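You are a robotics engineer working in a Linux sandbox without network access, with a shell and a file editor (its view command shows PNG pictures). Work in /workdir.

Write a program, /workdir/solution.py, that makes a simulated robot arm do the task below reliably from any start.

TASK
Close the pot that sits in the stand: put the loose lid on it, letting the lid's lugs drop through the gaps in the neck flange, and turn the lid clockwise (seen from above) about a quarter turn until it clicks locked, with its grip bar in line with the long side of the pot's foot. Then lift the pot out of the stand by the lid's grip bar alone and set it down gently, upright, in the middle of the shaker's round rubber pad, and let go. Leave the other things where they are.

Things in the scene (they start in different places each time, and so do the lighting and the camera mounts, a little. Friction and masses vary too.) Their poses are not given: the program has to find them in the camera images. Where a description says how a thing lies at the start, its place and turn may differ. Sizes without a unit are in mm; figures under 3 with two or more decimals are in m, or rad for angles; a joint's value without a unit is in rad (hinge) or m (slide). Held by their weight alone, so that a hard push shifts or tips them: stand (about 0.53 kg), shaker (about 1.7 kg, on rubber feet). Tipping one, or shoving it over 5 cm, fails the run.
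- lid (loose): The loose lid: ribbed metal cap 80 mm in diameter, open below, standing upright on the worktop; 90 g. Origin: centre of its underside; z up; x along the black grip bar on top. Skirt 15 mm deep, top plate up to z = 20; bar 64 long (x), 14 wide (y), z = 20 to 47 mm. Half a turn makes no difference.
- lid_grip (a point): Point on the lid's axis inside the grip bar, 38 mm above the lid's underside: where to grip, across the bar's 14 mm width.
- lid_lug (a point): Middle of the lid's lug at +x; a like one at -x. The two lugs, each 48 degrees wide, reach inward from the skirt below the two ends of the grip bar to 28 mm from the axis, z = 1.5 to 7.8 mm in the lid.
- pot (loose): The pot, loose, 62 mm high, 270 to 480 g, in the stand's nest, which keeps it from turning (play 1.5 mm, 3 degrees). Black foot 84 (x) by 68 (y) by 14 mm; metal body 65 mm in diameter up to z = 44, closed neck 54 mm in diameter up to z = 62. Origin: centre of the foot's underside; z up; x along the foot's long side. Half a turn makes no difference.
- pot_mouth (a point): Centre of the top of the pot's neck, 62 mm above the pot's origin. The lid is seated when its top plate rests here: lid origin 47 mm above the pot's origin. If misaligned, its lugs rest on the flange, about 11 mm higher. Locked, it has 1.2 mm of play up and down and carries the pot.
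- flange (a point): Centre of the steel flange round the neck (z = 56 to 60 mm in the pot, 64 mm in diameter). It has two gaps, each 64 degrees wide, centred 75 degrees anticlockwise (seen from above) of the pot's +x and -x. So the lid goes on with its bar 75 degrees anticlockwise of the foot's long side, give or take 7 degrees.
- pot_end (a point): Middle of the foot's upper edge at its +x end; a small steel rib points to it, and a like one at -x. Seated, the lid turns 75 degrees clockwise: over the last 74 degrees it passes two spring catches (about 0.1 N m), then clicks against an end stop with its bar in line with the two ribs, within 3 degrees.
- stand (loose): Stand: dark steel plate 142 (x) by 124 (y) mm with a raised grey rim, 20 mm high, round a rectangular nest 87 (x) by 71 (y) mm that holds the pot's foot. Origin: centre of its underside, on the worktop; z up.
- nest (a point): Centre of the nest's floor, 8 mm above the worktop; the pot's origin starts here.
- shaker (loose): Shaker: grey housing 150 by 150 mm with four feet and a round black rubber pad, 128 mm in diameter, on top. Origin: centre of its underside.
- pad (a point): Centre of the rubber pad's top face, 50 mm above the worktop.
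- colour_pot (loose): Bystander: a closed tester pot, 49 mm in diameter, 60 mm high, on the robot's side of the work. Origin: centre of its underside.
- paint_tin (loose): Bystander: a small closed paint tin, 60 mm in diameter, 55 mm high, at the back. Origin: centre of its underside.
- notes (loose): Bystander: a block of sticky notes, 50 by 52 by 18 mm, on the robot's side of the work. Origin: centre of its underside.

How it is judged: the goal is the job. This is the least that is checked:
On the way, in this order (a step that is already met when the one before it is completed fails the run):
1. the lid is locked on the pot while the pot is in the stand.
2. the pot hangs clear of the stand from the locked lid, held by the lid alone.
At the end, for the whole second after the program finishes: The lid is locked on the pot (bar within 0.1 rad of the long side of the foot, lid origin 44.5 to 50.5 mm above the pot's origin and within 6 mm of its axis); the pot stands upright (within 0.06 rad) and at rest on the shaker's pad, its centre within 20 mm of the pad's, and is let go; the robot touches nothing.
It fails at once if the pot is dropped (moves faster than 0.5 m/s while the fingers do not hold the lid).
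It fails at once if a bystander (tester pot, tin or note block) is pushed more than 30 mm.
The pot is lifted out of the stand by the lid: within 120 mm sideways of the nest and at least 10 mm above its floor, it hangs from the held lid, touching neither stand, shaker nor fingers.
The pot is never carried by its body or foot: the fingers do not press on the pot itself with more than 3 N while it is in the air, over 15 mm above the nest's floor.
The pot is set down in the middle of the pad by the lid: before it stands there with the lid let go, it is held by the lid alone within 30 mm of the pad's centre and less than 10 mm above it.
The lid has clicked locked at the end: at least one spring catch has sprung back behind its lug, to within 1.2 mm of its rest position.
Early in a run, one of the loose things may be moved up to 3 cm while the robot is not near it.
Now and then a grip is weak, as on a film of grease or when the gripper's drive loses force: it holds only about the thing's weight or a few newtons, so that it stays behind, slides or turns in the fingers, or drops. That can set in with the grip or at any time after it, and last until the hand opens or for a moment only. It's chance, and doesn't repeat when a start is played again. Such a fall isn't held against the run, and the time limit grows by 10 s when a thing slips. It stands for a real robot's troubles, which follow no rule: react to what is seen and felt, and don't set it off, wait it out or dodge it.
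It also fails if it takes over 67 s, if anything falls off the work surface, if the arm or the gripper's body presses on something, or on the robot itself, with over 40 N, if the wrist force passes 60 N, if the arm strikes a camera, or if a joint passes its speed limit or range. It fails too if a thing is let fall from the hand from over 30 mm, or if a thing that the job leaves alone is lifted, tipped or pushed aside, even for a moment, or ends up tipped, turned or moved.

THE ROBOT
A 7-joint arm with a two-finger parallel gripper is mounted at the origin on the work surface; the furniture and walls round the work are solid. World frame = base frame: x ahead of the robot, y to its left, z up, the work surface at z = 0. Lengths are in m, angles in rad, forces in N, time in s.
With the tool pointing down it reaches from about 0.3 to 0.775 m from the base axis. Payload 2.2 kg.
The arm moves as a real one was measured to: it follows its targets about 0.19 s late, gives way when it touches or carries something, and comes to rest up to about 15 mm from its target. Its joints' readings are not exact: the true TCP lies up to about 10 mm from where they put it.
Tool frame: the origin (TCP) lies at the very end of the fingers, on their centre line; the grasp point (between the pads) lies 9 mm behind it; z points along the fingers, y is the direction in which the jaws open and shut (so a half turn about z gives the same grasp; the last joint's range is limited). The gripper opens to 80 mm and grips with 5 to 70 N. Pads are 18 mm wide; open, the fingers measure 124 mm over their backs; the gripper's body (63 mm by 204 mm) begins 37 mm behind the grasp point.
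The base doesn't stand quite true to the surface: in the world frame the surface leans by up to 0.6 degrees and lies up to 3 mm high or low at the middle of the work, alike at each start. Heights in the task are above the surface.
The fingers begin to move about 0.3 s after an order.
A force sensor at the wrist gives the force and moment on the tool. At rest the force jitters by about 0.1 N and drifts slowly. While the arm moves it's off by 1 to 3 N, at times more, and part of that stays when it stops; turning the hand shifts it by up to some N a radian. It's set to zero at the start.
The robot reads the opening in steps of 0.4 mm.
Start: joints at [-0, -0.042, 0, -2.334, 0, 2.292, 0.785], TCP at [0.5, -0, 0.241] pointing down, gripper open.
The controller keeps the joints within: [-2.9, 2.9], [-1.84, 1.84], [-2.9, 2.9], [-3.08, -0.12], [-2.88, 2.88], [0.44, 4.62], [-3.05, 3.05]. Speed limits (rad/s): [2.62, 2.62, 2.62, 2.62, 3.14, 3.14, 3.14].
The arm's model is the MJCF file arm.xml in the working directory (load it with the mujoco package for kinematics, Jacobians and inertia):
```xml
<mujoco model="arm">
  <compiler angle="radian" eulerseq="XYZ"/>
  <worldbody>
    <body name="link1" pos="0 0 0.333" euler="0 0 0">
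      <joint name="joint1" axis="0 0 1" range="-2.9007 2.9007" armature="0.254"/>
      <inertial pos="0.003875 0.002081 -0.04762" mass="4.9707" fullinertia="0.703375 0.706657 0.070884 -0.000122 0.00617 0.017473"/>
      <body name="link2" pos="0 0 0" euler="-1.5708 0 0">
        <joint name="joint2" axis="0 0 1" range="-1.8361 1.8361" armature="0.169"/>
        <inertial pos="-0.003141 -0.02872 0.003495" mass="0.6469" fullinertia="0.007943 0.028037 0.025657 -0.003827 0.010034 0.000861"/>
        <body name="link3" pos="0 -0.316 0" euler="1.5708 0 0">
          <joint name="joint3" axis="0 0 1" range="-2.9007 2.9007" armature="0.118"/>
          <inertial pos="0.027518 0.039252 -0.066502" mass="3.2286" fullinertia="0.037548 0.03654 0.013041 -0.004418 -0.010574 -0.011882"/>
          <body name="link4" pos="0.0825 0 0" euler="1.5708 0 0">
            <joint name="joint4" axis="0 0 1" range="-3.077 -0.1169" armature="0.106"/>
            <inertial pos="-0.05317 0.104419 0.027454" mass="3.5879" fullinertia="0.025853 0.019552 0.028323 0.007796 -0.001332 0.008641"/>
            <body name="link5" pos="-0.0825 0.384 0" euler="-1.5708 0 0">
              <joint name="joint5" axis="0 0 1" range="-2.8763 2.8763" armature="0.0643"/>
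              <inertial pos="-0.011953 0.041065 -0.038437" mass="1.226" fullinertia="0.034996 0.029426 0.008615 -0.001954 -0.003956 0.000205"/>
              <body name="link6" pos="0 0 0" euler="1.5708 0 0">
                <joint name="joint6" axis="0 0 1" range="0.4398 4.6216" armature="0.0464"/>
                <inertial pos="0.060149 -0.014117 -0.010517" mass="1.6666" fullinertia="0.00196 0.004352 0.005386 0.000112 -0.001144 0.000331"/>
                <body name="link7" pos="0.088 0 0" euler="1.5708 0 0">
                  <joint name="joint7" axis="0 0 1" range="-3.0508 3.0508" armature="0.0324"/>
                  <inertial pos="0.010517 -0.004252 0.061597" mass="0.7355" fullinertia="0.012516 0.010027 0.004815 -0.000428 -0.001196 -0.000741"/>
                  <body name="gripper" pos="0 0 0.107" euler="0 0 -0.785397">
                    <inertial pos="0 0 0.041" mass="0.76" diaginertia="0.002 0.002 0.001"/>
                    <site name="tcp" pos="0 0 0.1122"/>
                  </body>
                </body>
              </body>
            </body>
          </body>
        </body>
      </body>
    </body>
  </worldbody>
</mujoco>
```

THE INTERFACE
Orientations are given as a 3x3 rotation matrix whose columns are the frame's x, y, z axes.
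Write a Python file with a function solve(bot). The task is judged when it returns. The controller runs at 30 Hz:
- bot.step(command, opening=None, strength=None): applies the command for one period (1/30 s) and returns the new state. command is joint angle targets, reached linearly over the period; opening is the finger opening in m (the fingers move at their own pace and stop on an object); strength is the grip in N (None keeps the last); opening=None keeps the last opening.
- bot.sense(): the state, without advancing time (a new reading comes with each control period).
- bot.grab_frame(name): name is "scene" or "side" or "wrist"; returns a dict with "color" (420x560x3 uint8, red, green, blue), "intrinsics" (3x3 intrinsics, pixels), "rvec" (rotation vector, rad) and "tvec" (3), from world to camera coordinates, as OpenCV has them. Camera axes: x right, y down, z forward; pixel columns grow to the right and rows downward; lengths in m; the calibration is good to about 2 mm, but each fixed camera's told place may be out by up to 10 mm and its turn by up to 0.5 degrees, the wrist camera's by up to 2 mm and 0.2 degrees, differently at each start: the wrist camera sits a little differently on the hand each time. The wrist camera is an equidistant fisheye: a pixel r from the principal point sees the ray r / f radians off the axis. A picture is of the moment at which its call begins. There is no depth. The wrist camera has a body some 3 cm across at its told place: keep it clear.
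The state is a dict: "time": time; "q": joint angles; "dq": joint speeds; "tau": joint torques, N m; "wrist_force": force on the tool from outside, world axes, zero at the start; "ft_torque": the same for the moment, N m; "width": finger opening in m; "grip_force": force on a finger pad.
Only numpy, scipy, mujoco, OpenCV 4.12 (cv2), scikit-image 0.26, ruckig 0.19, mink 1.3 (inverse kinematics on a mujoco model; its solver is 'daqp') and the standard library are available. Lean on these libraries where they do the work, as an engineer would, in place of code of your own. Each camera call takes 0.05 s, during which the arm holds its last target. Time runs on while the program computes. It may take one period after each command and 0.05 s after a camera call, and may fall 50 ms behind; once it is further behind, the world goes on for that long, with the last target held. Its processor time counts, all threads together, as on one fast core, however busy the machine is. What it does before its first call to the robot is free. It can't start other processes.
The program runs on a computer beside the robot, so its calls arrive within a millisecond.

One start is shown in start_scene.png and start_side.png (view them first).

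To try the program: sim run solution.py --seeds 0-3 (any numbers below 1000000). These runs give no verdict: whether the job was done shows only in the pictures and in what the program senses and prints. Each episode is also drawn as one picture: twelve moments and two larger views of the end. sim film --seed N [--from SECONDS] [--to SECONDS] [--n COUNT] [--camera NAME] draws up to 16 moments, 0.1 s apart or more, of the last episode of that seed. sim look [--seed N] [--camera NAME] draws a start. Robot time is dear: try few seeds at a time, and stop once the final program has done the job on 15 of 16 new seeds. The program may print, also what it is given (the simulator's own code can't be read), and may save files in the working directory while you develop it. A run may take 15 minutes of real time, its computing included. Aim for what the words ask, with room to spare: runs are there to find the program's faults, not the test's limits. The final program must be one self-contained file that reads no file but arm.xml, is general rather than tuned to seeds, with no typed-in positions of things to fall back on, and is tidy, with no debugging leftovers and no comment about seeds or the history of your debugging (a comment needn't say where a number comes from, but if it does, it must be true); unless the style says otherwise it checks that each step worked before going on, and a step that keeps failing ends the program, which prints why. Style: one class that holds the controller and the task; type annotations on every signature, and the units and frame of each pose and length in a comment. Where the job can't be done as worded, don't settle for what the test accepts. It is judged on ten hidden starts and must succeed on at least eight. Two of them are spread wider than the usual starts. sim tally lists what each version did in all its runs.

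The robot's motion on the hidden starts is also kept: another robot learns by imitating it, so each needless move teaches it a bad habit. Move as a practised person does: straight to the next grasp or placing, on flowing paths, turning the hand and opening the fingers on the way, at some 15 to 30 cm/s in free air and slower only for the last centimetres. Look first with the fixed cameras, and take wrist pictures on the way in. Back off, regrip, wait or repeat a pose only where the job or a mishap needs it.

View /workdir/start_scene.png

View /workdir/start_side.png

```bash
cd /workdir; ls -la; sim --help; sim run --help; sim look --help; sim film --help; nproc; python -V
```

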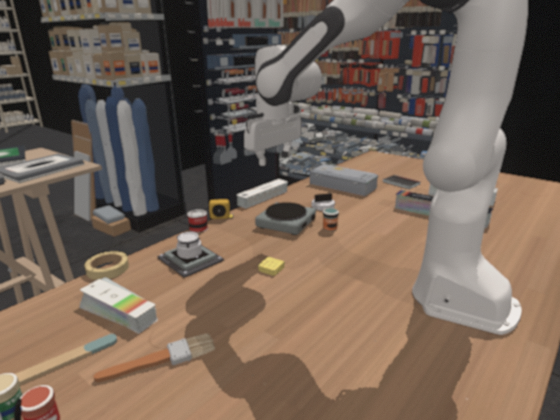

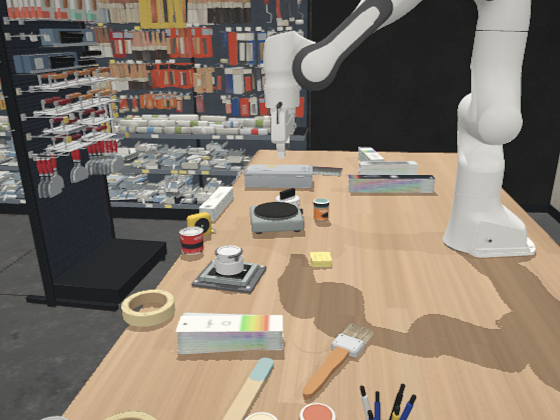

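```text
total 676
drwxr-xr-x  3 agent agent   4096 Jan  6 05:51 .
drwxr-xr-x 23 root  root    4096 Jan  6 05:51 ..
-rw-r--r--  1 agent agent   2539 Jan  1  1970 arm.xml
drwxr-xr-x  2 agent agent   4096 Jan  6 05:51 pics
-rw-r--r--  1 agent agent 330831 Jan  1  1970 start_scene.png
-rw-r--r--  1 agent agent 340233 Jan  1  1970 start_side.png
usage: sim [-h] {run,look,film,tally} ...

positional arguments:
  {run,look,film,tally}

options:
  -h, --help            show this help message and exit
usage: sim run [-h] [--seeds SEEDS] [--film] program

positional arguments:
  program

options:
  -h, --help     show this help message and exit
  --seeds SEEDS
  --film
usage: sim look [-h] [--seed SEED] [--camera CAMERA]

options:
  -h, --help       show this help message and exit
  --seed SEED
  --camera CAMERA
usage: sim film [-h] [--seed SEED] [--from START] [--to STOP] [--n N]
                [--camera CAMERA]

options:
  -h, --help       show this help message and exit
  --seed SEED
  --from START
  --to STOP
  --n N
  --camera CAMERA
4
Python 3.13.15
```

```bash
cd /workdir; for s in 0 1 2 3; do for c in scene side wrist; do sim look --seed $s --camera $c; done; done; ls pics; sim tally
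```

```text
picture: /workdir/pics/look_1.png
picture: /workdir/pics/look_2.png
picture: /workdir/pics/look_3.png
picture: /workdir/pics/look_4.png
picture: /workdir/pics/look_5.png
picture: /workdir/pics/look_6.png
picture: /workdir/pics/look_7.png
picture: /workdir/pics/look_8.png
picture: /workdir/pics/look_9.png
picture: /workdir/pics/look_10.png
picture: /workdir/pics/look_11.png
picture: /workdir/pics/look_12.png
look_1.png
look_10.png
look_11.png
look_12.png
look_2.png
look_3.png
look_4.png
look_5.png
look_6.png
look_7.png
look_8.png
look_9.png
no runs yet
```

```bash
cd /workdir; python -c "
import cv2,numpy as np
im=[cv2.imread(f'pics/look_{i}.png') for i in range(1,13)]
print([i.shape for i in im])
cv2.imwrite('m.png',np.vstack([np.hstack(im[i*3:i*3+3]) for i in range(4)]))"
```

View /workdir/m.png

```text
[(420, 560, 3), (420, 560, 3), (420, 560, 3), (420, 560, 3), (420, 560, 3), (420, 560, 3), (420, 560, 3), (420, 560, 3), (420, 560, 3), (420, 560, 3), (420, 560, 3), (420, 560, 3)]
```

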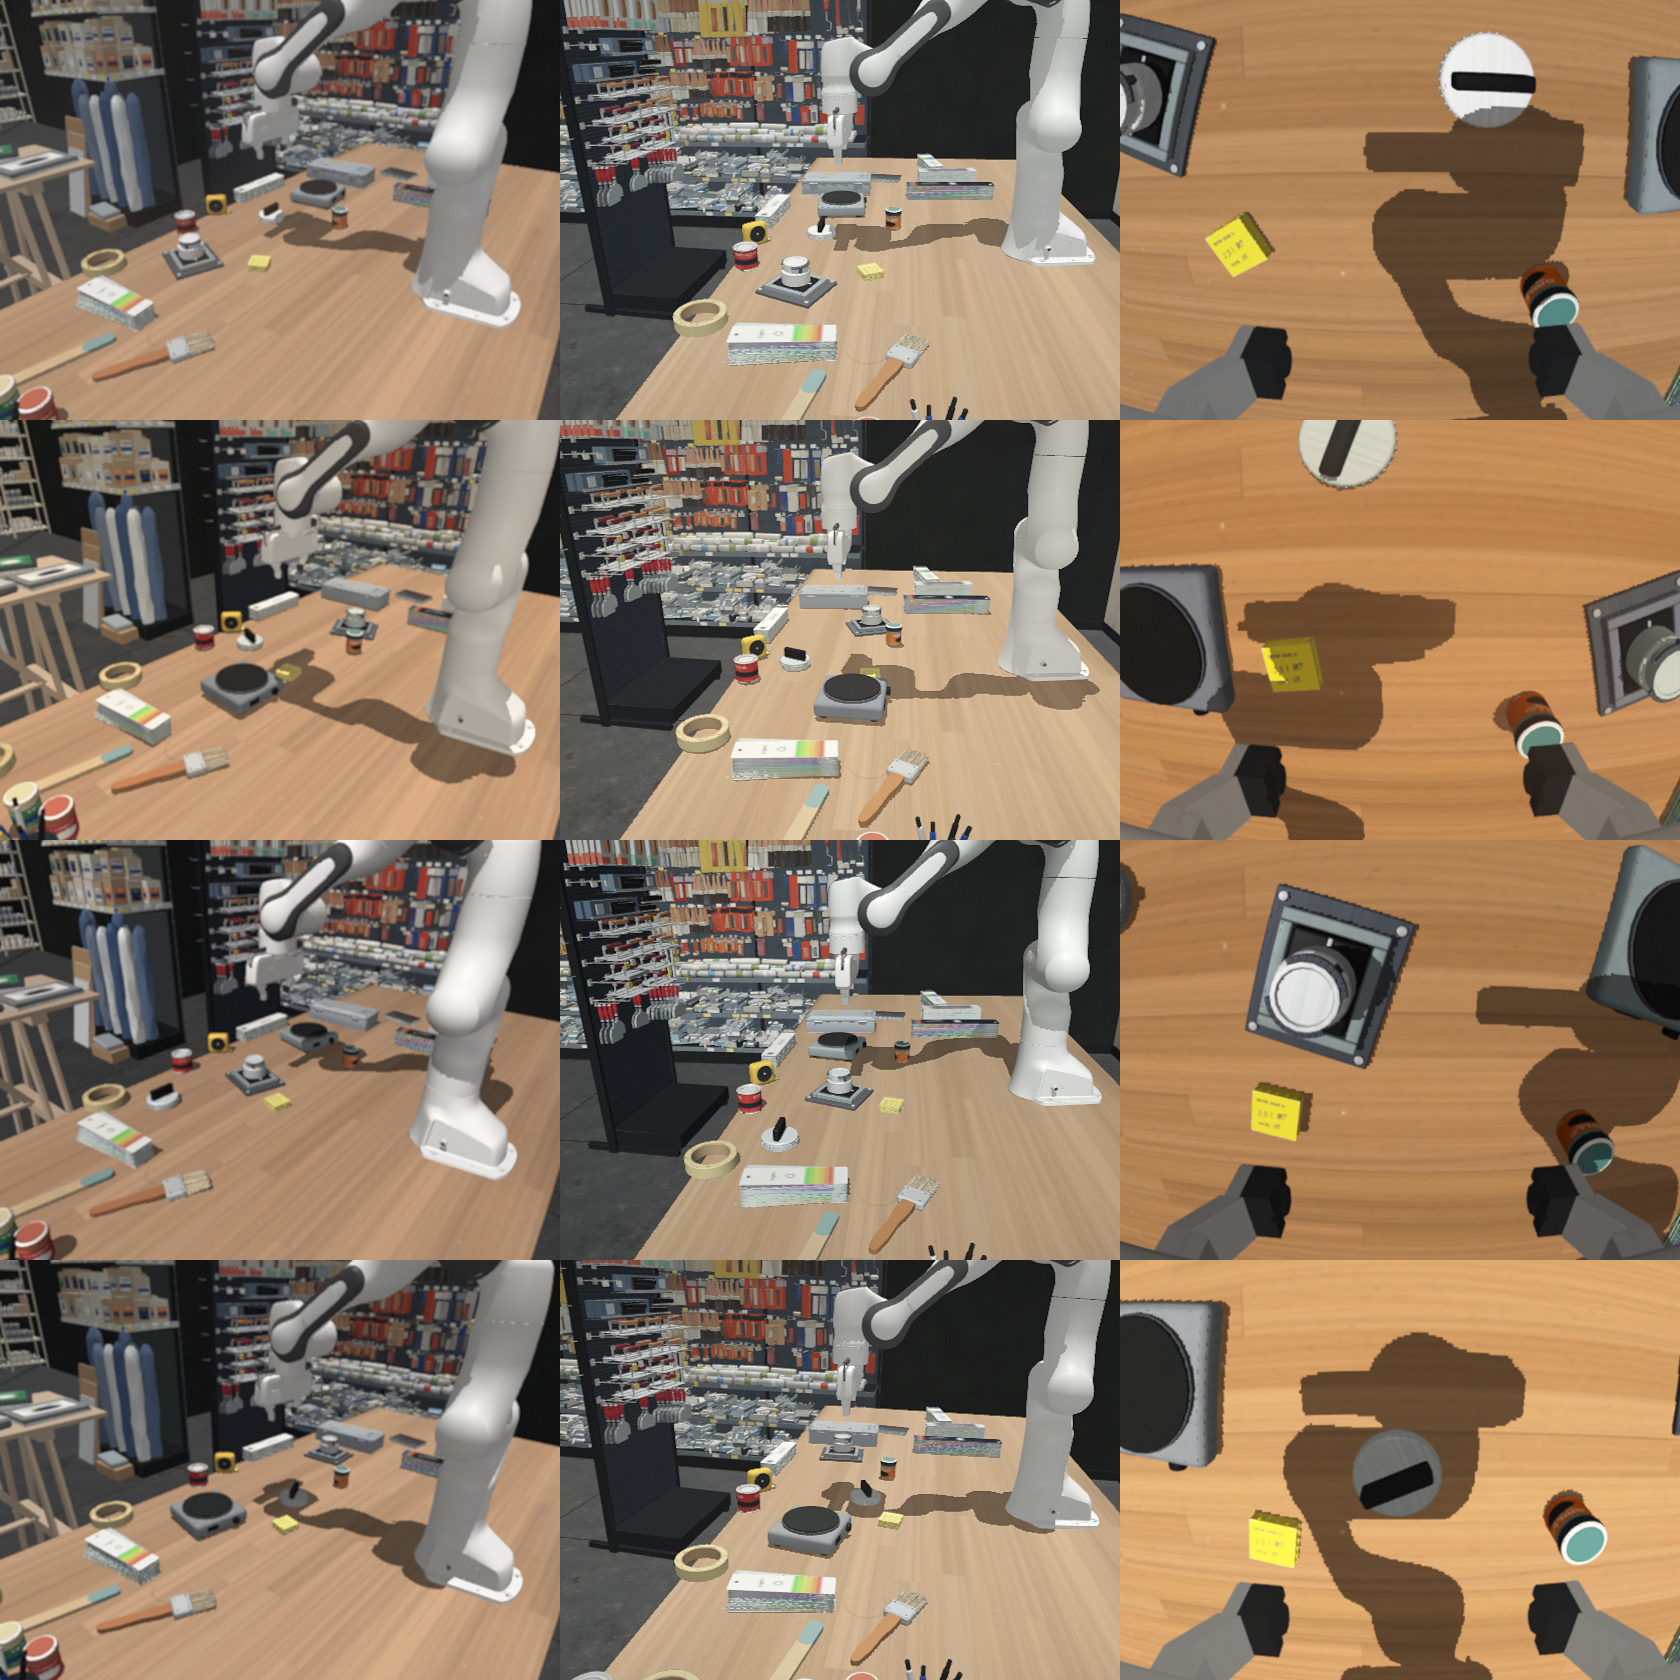

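```bash
cd /workdir; mkdir -p d; cat > probe.py <<'E'
import numpy as np, mujoco, pickle, time, os, cv2
from scipy.spatial.transform import Rotation as Ro
m=mujoco.MjModel.from_xml_path('arm.xml'); d=mujoco.MjData(m)
def fk(q):
    d.qpos[:]=q; mujoco.mj_kinematics(m,d); mujoco.mj_comPos(m,d); return d.site_xpos[0].copy(), d.site_xmat[0].reshape(3,3).copy()
def ik(q,p,R):
    q=q.copy()
    for _ in range(4):
        a,b=fk(q); J=np.zeros((6,7)); mujoco.mj_jacSite(m,d,J[:3],J[3:],0)
        q+=np.linalg.pinv(J)@np.r_[p-a,Ro.from_matrix(R@b.T).as_rotvec()]
    return q
def solve(bot):
    s=bot.sense(); q=np.array(s['q']); p,R0=fk(q); L=[];F=[]
    for n in('scene','side','wrist'): F.append((n,bot.sense(),bot.grab_frame(n),bot.sense()))
    x=np.r_[p,0]
    for g,T in [((.48,.25,.22,0),1.5),((.48,0,.22,.6),1.5),((.48,-.25,.22,0),1.5)]:
        g=np.array(g); N=int(T*30)
        for i in range(N+25):
            u=min(1,(i+1)/N); u=u**3*(10-15*u+6*u*u); y=x+(g-x)*u
            q=ik(q,y[:3],Ro.from_euler('z',y[3]).as_matrix()@R0); s=bot.step(q); L.append((q,s))
            if i==N//2: F.append(('wrist',bot.sense(),bot.grab_frame('wrist'),bot.sense()))
        x=g; F.append(('wrist',bot.sense(),bot.grab_frame('wrist'),bot.sense()))
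    pickle.dump((L,F),open(f'd/p_{int(F[0][2]["color"].sum())}.pk','wb')); print(int(F[0][2]["color"].sum()))
E
time sim run probe.py --seeds 0-3; ls d
```

```text
seed 0: ran (8.75 s)
  peaks (forces smoothed over 0.04 s; joint_speed as a share of its limit): {'wrist_N': 1.26, 'joint_speed': 0.41}
  printed:
    84542412
seed 1: ran (8.75 s)
  peaks (forces smoothed over 0.04 s; joint_speed as a share of its limit): {'wrist_N': 1.26, 'joint_speed': 0.41}
  printed:
    86112393
seed 2: ran (8.75 s)
  peaks (forces smoothed over 0.04 s; joint_speed as a share of its limit): {'wrist_N': 1.26, 'joint_speed': 0.41}
  printed:
    81525336
seed 3: ran (8.75 s)
  peaks (forces smoothed over 0.04 s; joint_speed as a share of its limit): {'wrist_N': 1.26, 'joint_speed': 0.41}
  printed:
    80686079
seed 0 drawn, picture: /workdir/pics/film_4_0.png
seed 1 drawn, picture: /workdir/pics/film_4_1.png
seed 2 drawn, picture: /workdir/pics/film_4_2.png
seed 3 drawn, picture: /workdir/pics/film_4_3.png
4 run
p_80686079.pk
p_81525336.pk
p_84542412.pk
p_86112393.pk

real	0m57.044s
user	0m0.071s
sys	0m0.038s
```

```bash
cd /workdir; mv d/p_84542412.pk d/p0.pk; mv d/p_86112393.pk d/p1.pk; mv d/p_81525336.pk d/p2.pk; mv d/p_80686079.pk d/p3.pk
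cat > a.py <<'E'
from probe import *
np.set_printoptions(precision=4,suppress=True,linewidth=170)
rows=[]
for k in range(4):
    L,F=pickle.load(open(f'd/p{k}.pk','rb'))
    for n,s,f,s2 in F:
        R=cv2.Rodrigues(np.array(f['rvec']))[0].T; c=-R@np.ravel(f['tvec'])
        if n=='wrist':
            p,Rt=fk(s['q']); print(n,round(s['time'],3),round(s2['time'],3),Rt.T@(c-p),Ro.from_matrix(Rt.T@R).as_rotvec())
        else: print(n,c,np.ravel(f['intrinsics']),f.keys())
    print(F[2][2]['intrinsics'])
    rows.append(np.hstack([F[i][2]['color'] for i in (4,6,8)]))
    if k<2:
      for q,s in L[::8]:
        a,Ra=fk(q);b,Rb=fk(s['q']);print(round(s['time'],2),a,(b-a)*1e3,Ro.from_matrix(Rb@Ra.T).as_rotvec(),np.array(s['wrist_force']).round(2),np.array(s['ft_torque']).round(3))
print(s)
cv2.imwrite('m.png',np.vstack(rows)[...,::-1])
E
python a.py
```

View /workdir/m.png

```text
scene [-0.2085  0.8363  0.5667] [410.8895   0.     281.0525   0.     410.8895 207.9191   0.       0.       1.    ] dict_keys(['color', 'intrinsics', 'rvec', 'tvec'])
side [0.339  1.2238 0.5171] [484.6156   0.     280.9403   0.     484.6156 214.3628   0.       0.       1.    ] dict_keys(['color', 'intrinsics', 'rvec', 'tvec'])
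wrist 0.1 0.15 [ 0.0846 -0.0031 -0.093 ] [-0.3079 -0.3062  1.5493]
wrist 0.917 0.967 [ 0.0846 -0.0031 -0.093 ] [-0.3079 -0.3062  1.5493]
wrist 2.533 2.583 [ 0.0846 -0.0031 -0.093 ] [-0.3079 -0.3062  1.5494]
wrist 3.35 3.4 [ 0.0846 -0.0031 -0.093 ] [-0.3079 -0.3062  1.5494]
wrist 4.967 5.017 [ 0.0846 -0.0031 -0.093 ] [-0.3079 -0.3062  1.5494]
wrist 5.783 5.833 [ 0.0846 -0.0031 -0.093 ] [-0.3079 -0.3062  1.5494]
wrist 7.4 7.45 [ 0.0846 -0.0031 -0.093 ] [-0.3079 -0.3062  1.5494]
[[383.046    0.     281.4182]
 [  0.     383.046  209.4687]
 [  0.       0.       1.    ]]
0.18 [0.499  0.     0.2397] [ 0.0026 -0.0266  0.0011] [ 0. -0.  0.] [0.02 0.07 0.  ] [ 0.003 -0.004 -0.003]
0.45 [0.4979 0.0145 0.2386] [  0.1792 -14.2303   0.1422] [-0.      0.0023  0.0005] [ 0.14 -0.45  0.23] [-0.046  0.006 -0.006]
0.72 [0.4937 0.07   0.2342] [  2.2416 -47.3661   2.5842] [-0.0016  0.0067  0.0065] [-0.8  -1.86 -0.02] [-0.119 -0.025  0.002]
1.03 [0.4875 0.1508 0.2278] [ -2.4714 -44.7144   2.553 ] [-0.0066  0.0133  0.013 ] [0.13 2.32 0.75] [ 0.177 -0.012 -0.005]
1.3 [0.4823 0.2195 0.2224] [ -6.4096 -47.9898   3.0893] [-0.0042  0.0127  0.011 ] [-1.44 -0.33 -0.37] [ 0.002 -0.019  0.001]
1.57 [0.4801 0.2485 0.2201] [ -9.526  -18.9711   0.7577] [0.0017 0.0143 0.0093] [-0.82  1.03 -0.03] [ 0.104  0.    -0.   ]
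1.83 [0.48 0.25 0.22] [-7.9597 -3.9997 -2.475 ] [0.0027 0.0158 0.0064] [ 0.18 -0.19 -0.19] [-0.018 -0.049  0.003]
2.1 [0.48 0.25 0.22] [-6.9094 -3.4238 -2.4669] [0.0036 0.0153 0.0054] [-0.1   0.08 -0.12] [ 0.01  -0.025 -0.002]
2.37 [0.48 0.25 0.22] [-6.8511 -3.3972 -2.4028] [0.0037 0.0152 0.0053] [-0.3   0.21 -0.35] [ 0.01  -0.019 -0.001]
2.68 [0.48   0.2493 0.22  ] [-6.8505 -2.7226 -2.3994] [0.0036 0.0152 0.0037] [-0.16  0.03 -0.25] [-0.003 -0.024 -0.001]
2.95 [0.48   0.2256 0.22  ] [-6.348  20.0767 -2.4094] [ 0.0022  0.0147 -0.0508] [-0.19  0.73  0.16] [ 0.058  0.012 -0.009]
3.22 [0.48   0.1609 0.22  ] [ 0.7654 53.3806 -6.4472] [-0.0059  0.0229 -0.123 ] [-1.    0.04  0.45] [ 0.136 -0.019 -0.002]
3.53 [0.48   0.0794 0.22  ] [ 6.6543 44.2577 -7.1517] [-0.017   0.0243 -0.1342] [-0.15 -0.34 -1.68] [-0.032 -0.007  0.009]
3.8 [0.48   0.0191 0.22  ] [ 4.1566 36.8419 -5.3606] [-0.0164  0.023  -0.1113] [-1.55 -0.8   0.71] [-0.011  0.058  0.026]
4.07 [0.48   0.0002 0.22  ] [ 2.1235  6.1636 -4.9043] [-0.0116  0.0229 -0.0458] [-2.69 -1.61  1.06] [-0.099  0.074  0.032]
4.33 [0.48 0.   0.22] [ 1.5121 -0.7871 -5.1675] [-0.0104  0.023  -0.0136] [-2.93 -0.01 -0.13] [0.014 0.072 0.037]
4.6 [0.48 0.   0.22] [ 1.4872 -0.7893 -5.2118] [-0.0103  0.0229 -0.0101] [-2.81 -0.28 -0.14] [-0.019  0.081  0.026]
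4.87 [0.48 0.   0.22] [ 1.4881 -0.7904 -5.2126] [-0.0103  0.0229 -0.0097] [-2.93 -0.2  -0.05] [-0.002  0.076  0.025]
5.18 [ 0.48   -0.0029  0.22  ] [ 1.4895  2.095  -5.211 ] [-0.0103  0.023  -0.0028] [-2.88 -0.19 -0.17] [-0.013  0.082  0.024]
5.45 [ 0.48   -0.0372  0.22  ] [ 1.4681 30.1408 -5.1949] [-0.0088  0.0233  0.0665] [-3.14  0.84  0.27] [0.114 0.08  0.037]
5.72 [ 0.48   -0.1094  0.22  ] [-1.0471 53.9478 -4.9832] [-0.0042  0.0211  0.1379] [-1.75 -1.09  1.09] [0.068 0.038 0.023]
6.03 [ 0.48  -0.189  0.22 ] [-8.76   47.9491 -0.3272] [-0.004   0.008   0.1366] [-1.3   0.27  0.49] [0.026 0.069 0.013]
6.3 [ 0.48   -0.2394  0.22  ] [-8.8936 33.0152  0.2109] [-0.0087 -0.0025  0.0972] [-1.94 -1.94  0.2 ] [-0.049  0.039  0.002]
6.57 [ 0.48 -0.25  0.22] [-6.7818  4.4236 -2.8363] [-0.0129 -0.0062  0.0324] [-1.01 -1.45 -0.39] [-0.066  0.032 -0.006]
6.83 [ 0.48 -0.25  0.22] [-3.9587  0.4426 -4.0182] [-0.0145 -0.0062  0.0172] [-0.38 -0.09 -0.06] [-0.006  0.04   0.001]
7.1 [ 0.48 -0.25  0.22] [-3.734   0.3406 -3.7734] [-0.0147 -0.0067  0.0157] [-0.22  0.45 -0.05] [0.033 0.028 0.01 ]
7.37 [ 0.48 -0.25  0.22] [-3.7317  0.3384 -3.7678] [-0.0147 -0.0067  0.0156] [-0.27  0.23 -0.15] [ 0.017  0.029 -0.003]
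scene [-0.1906  0.8559  0.5653] [410.8895   0.     281.0525   0.     410.8895 207.9191   0.       0.       1.    ] dict_keys(['color', 'intrinsics', 'rvec', 'tvec'])
side [0.3568 1.2285 0.5407] [484.6156   0.     280.9403   0.     484.6156 214.3628   0.       0.       1.    ] dict_keys(['color', 'intrinsics', 'rvec', 'tvec'])
wrist 0.1 0.15 [ 0.0846 -0.0031 -0.093 ] [-0.3079 -0.3062  1.5494]
wrist 0.917 0.967 [ 0.0846 -0.0031 -0.093 ] [-0.3079 -0.3062  1.5494]
wrist 2.533 2.583 [ 0.0846 -0.0031 -0.093 ] [-0.3079 -0.3062  1.5493]
wrist 3.35 3.4 [ 0.0846 -0.0031 -0.093 ] [-0.3079 -0.3062  1.5494]
wrist 4.967 5.017 [ 0.0846 -0.0031 -0.093 ] [-0.3079 -0.3062  1.5494]
wrist 5.783 5.833 [ 0.0846 -0.0031 -0.093 ] [-0.3079 -0.3062  1.5494]
wrist 7.4 7.45 [ 0.0846 -0.0031 -0.093 ] [-0.3079 -0.3062  1.5494]
[[383.046    0.     281.4182]
 [  0.     383.046  209.4687]
 [  0.       0.       1.    ]]
0.18 [0.499  0.     0.2397] [ 0.0017 -0.0284  0.0024] [ 0.  0. -0.] [0.02 0.04 0.04] [0.005 0.002 0.006]
0.45 [0.4979 0.0145 0.2386] [  0.1772 -14.2278   0.1439] [-0.      0.0023  0.0005] [-0.12 -0.24  0.15] [-0.04  -0.005  0.002]
0.72 [0.4937 0.07   0.2342] [  2.241  -47.3692   2.5818] [-0.0016  0.0067  0.0065] [ 0.63 -1.21 -1.13] [-0.112 -0.019  0.001]
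1.03 [0.4875 0.1508 0.2278] [ -2.4737 -44.7137   2.5504] [-0.0066  0.0133  0.013 ] [-0.87  0.79  1.2 ] [ 0.174 -0.013 -0.006]
1.3 [0.4823 0.2195 0.2224] [ -6.4089 -47.9913   3.0896] [-0.0042  0.0127  0.011 ] [-0.41 -0.05  1.52] [-0.001 -0.023 -0.001]
1.57 [0.4801 0.2485 0.2201] [ -9.5297 -18.9709   0.7537] [0.0017 0.0143 0.0093] [-0.31  1.5  -0.42] [ 0.109 -0.005 -0.009]
1.83 [0.48 0.25 0.22] [-7.96   -3.9991 -2.4774] [0.0027 0.0158 0.0064] [ 0.19 -0.08  0.24] [-0.022 -0.05  -0.006]
2.1 [0.48 0.25 0.22] [-6.9082 -3.4224 -2.4654] [0.0036 0.0153 0.0054] [0.07 0.07 0.18] [ 0.001 -0.031  0.007]
2.37 [0.48 0.25 0.22] [-6.853  -3.3937 -2.4036] [0.0037 0.0152 0.0053] [ 0.12  0.06 -0.07] [ 0.008 -0.032 -0.01 ]
2.68 [0.48   0.2493 0.22  ] [-6.8487 -2.728  -2.4009] [0.0036 0.0152 0.0037] [ 0.07  0.03 -0.01] [-0.002 -0.03   0.001]
2.95 [0.48   0.2256 0.22  ] [-6.3461 20.0778 -2.4041] [ 0.0022  0.0147 -0.0508] [-0.87  0.51  0.05] [ 0.054  0.015 -0.011]
3.22 [0.48   0.1609 0.22  ] [ 0.7655 53.3821 -6.4457] [-0.0059  0.0229 -0.123 ] [ 1.08  1.76 -1.22] [ 0.123 -0.042  0.001]
3.53 [0.48   0.0794 0.22  ] [ 6.655  44.257  -7.1513] [-0.017   0.0243 -0.1343] [-2.08  0.24 -0.41] [-0.027 -0.064  0.007]
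3.8 [0.48   0.0191 0.22  ] [ 4.1561 36.8398 -5.3611] [-0.0164  0.023  -0.1113] [2.17 0.63 0.13] [-0.018 -0.03   0.029]
4.07 [0.48   0.0002 0.22  ] [ 2.1248  6.1637 -4.9025] [-0.0116  0.0229 -0.0458] [1.32 1.25 0.13] [-0.095 -0.022  0.033]
4.33 [ 0.48 -0.    0.22] [ 1.5141 -0.7899 -5.1648] [-0.0104  0.0229 -0.0136] [1.12 1.86 0.08] [ 0.028 -0.023  0.032]
4.6 [ 0.48 -0.    0.22] [ 1.4889 -0.7916 -5.207 ] [-0.0103  0.0229 -0.0101] [ 1.24  1.53 -0.2 ] [-0.005 -0.021  0.019]
4.87 [ 0.48 -0.    0.22] [ 1.488  -0.7884 -5.2104] [-0.0103  0.0229 -0.0097] [ 1.25  1.75 -0.14] [ 0.019 -0.026  0.022]
5.18 [ 0.48   -0.0029  0.22  ] [ 1.49    2.0966 -5.2096] [-0.0103  0.023  -0.0028] [1.08 1.75 0.03] [ 0.014 -0.021  0.02 ]
5.45 [ 0.48   -0.0372  0.22  ] [ 1.4698 30.141  -5.1943] [-0.0088  0.0233  0.0665] [ 1.53  2.79 -0.36] [ 0.122 -0.021  0.026]
5.72 [ 0.48   -0.1094  0.22  ] [-1.0462 53.9475 -4.9813] [-0.0042  0.0211  0.1379] [ 0.24  2.16 -1.6 ] [ 0.077 -0.046  0.026]
6.03 [ 0.48  -0.189  0.22 ] [-8.7601 47.949  -0.3288] [-0.004   0.008   0.1366] [ 0.42 -0.04  1.3 ] [0.017 0.021 0.025]
6.3 [ 0.48   -0.2394  0.22  ] [-8.8912 33.0182  0.2117] [-0.0087 -0.0025  0.0972] [ 0.88 -0.39 -0.64] [-0.054  0.021 -0.001]
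6.57 [ 0.48 -0.25  0.22] [-6.7837  4.4199 -2.8348] [-0.0129 -0.0062  0.0324] [-0.35 -0.24  0.1 ] [-0.08   0.024 -0.005]
6.83 [ 0.48 -0.25  0.22] [-3.9582  0.4439 -4.0177] [-0.0145 -0.0062  0.0172] [-0.1   0.04 -0.23] [-0.011  0.027  0.003]
7.1 [ 0.48 -0.25  0.22] [-3.7378  0.3353 -3.7723] [-0.0147 -0.0067  0.0157] [0.16 0.35 0.06] [0.025 0.01  0.005]
7.37 [ 0.48 -0.25  0.22] [-3.7356  0.3395 -3.7726] [-0.0147 -0.0067  0.0156] [-0.07  0.13  0.18] [0.014 0.02  0.007]
scene [-0.2144  0.8392  0.5713] [410.8895   0.     281.0525   0.     410.8895 207.9191   0.       0.       1.    ] dict_keys(['color', 'intrinsics', 'rvec', 'tvec'])
side [0.3629 1.2259 0.5365] [484.6156   0.     280.9403   0.     484.6156 214.3628   0.       0.       1.    ] dict_keys(['color', 'intrinsics', 'rvec', 'tvec'])
wrist 0.1 0.15 [ 0.0846 -0.0031 -0.093 ] [-0.3079 -0.3062  1.5493]
wrist 0.917 0.967 [ 0.0846 -0.0031 -0.093 ] [-0.3079 -0.3062  1.5494]
wrist 2.533 2.583 [ 0.0846 -0.0031 -0.093 ] [-0.3079 -0.3062  1.5494]
wrist 3.35 3.4 [ 0.0846 -0.0031 -0.093 ] [-0.3079 -0.3062  1.5494]
wrist 4.967 5.017 [ 0.0846 -0.0031 -0.093 ] [-0.3079 -0.3062  1.5494]
wrist 5.783 5.833 [ 0.0846 -0.0031 -0.093 ] [-0.3079 -0.3062  1.5494]
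wrist 7.4 7.45 [ 0.0846 -0.0031 -0.093 ] [-0.3079 -0.3062  1.5494]
[[383.046    0.     281.4182]
 [  0.     383.046  209.4687]
 [  0.       0.       1.    ]]
scene [-0.2035  0.8518  0.5758] [410.8895   0.     281.0525   0.     410.8895 207.9191   0.       0.       1.    ] dict_keys(['color', 'intrinsics', 'rvec', 'tvec'])
side [0.3386 1.2252 0.534 ] [484.6156   0.     280.9403   0.     484.6156 214.3628   0.       0.       1.    ] dict_keys(['color', 'intrinsics', 'rvec', 'tvec'])
wrist 0.1 0.15 [ 0.0846 -0.0031 -0.093 ] [-0.3079 -0.3062  1.5494]
wrist 0.917 0.967 [ 0.0846 -0.0031 -0.093 ] [-0.3079 -0.3062  1.5494]
wrist 2.533 2.583 [ 0.0846 -0.0031 -0.093 ] [-0.3079 -0.3062  1.5494]
wrist 3.35 3.4 [ 0.0846 -0.0031 -0.093 ] [-0.3079 -0.3062  1.5494]
wrist 4.967 5.017 [ 0.0846 -0.0031 -0.093 ] [-0.3079 -0.3062  1.5494]
wrist 5.783 5.833 [ 0.0846 -0.0031 -0.093 ] [-0.3079 -0.3062  1.5494]
wrist 7.4 7.45 [ 0.0846 -0.0031 -0.093 ] [-0.3079 -0.3062  1.5493]
[[383.046    0.     281.4182]
 [  0.     383.046  209.4687]
 [  0.       0.       1.    ]]
{'time': 7.4, 'q': array([-0.2447,  0.0993, -0.2371, -2.2352,  0.0167,  2.3416,  0.2777]), 'dq': array([-0.0012,  0.0014,  0.0018, -0.0021, -0.0004, -0.0004,  0.0007]), 'tau': array([  0.0795, -30.7865,  -0.736 ,  22.176 ,   1.2963,   1.6995,   0.3185]), 'wrist_force': array([-0.2063, -0.0581, -0.2721]), 'ft_torque': array([ 0.0134,  0.0226, -0.0081]), 'grip_force': 0.0, 'width': 0.08034}
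```

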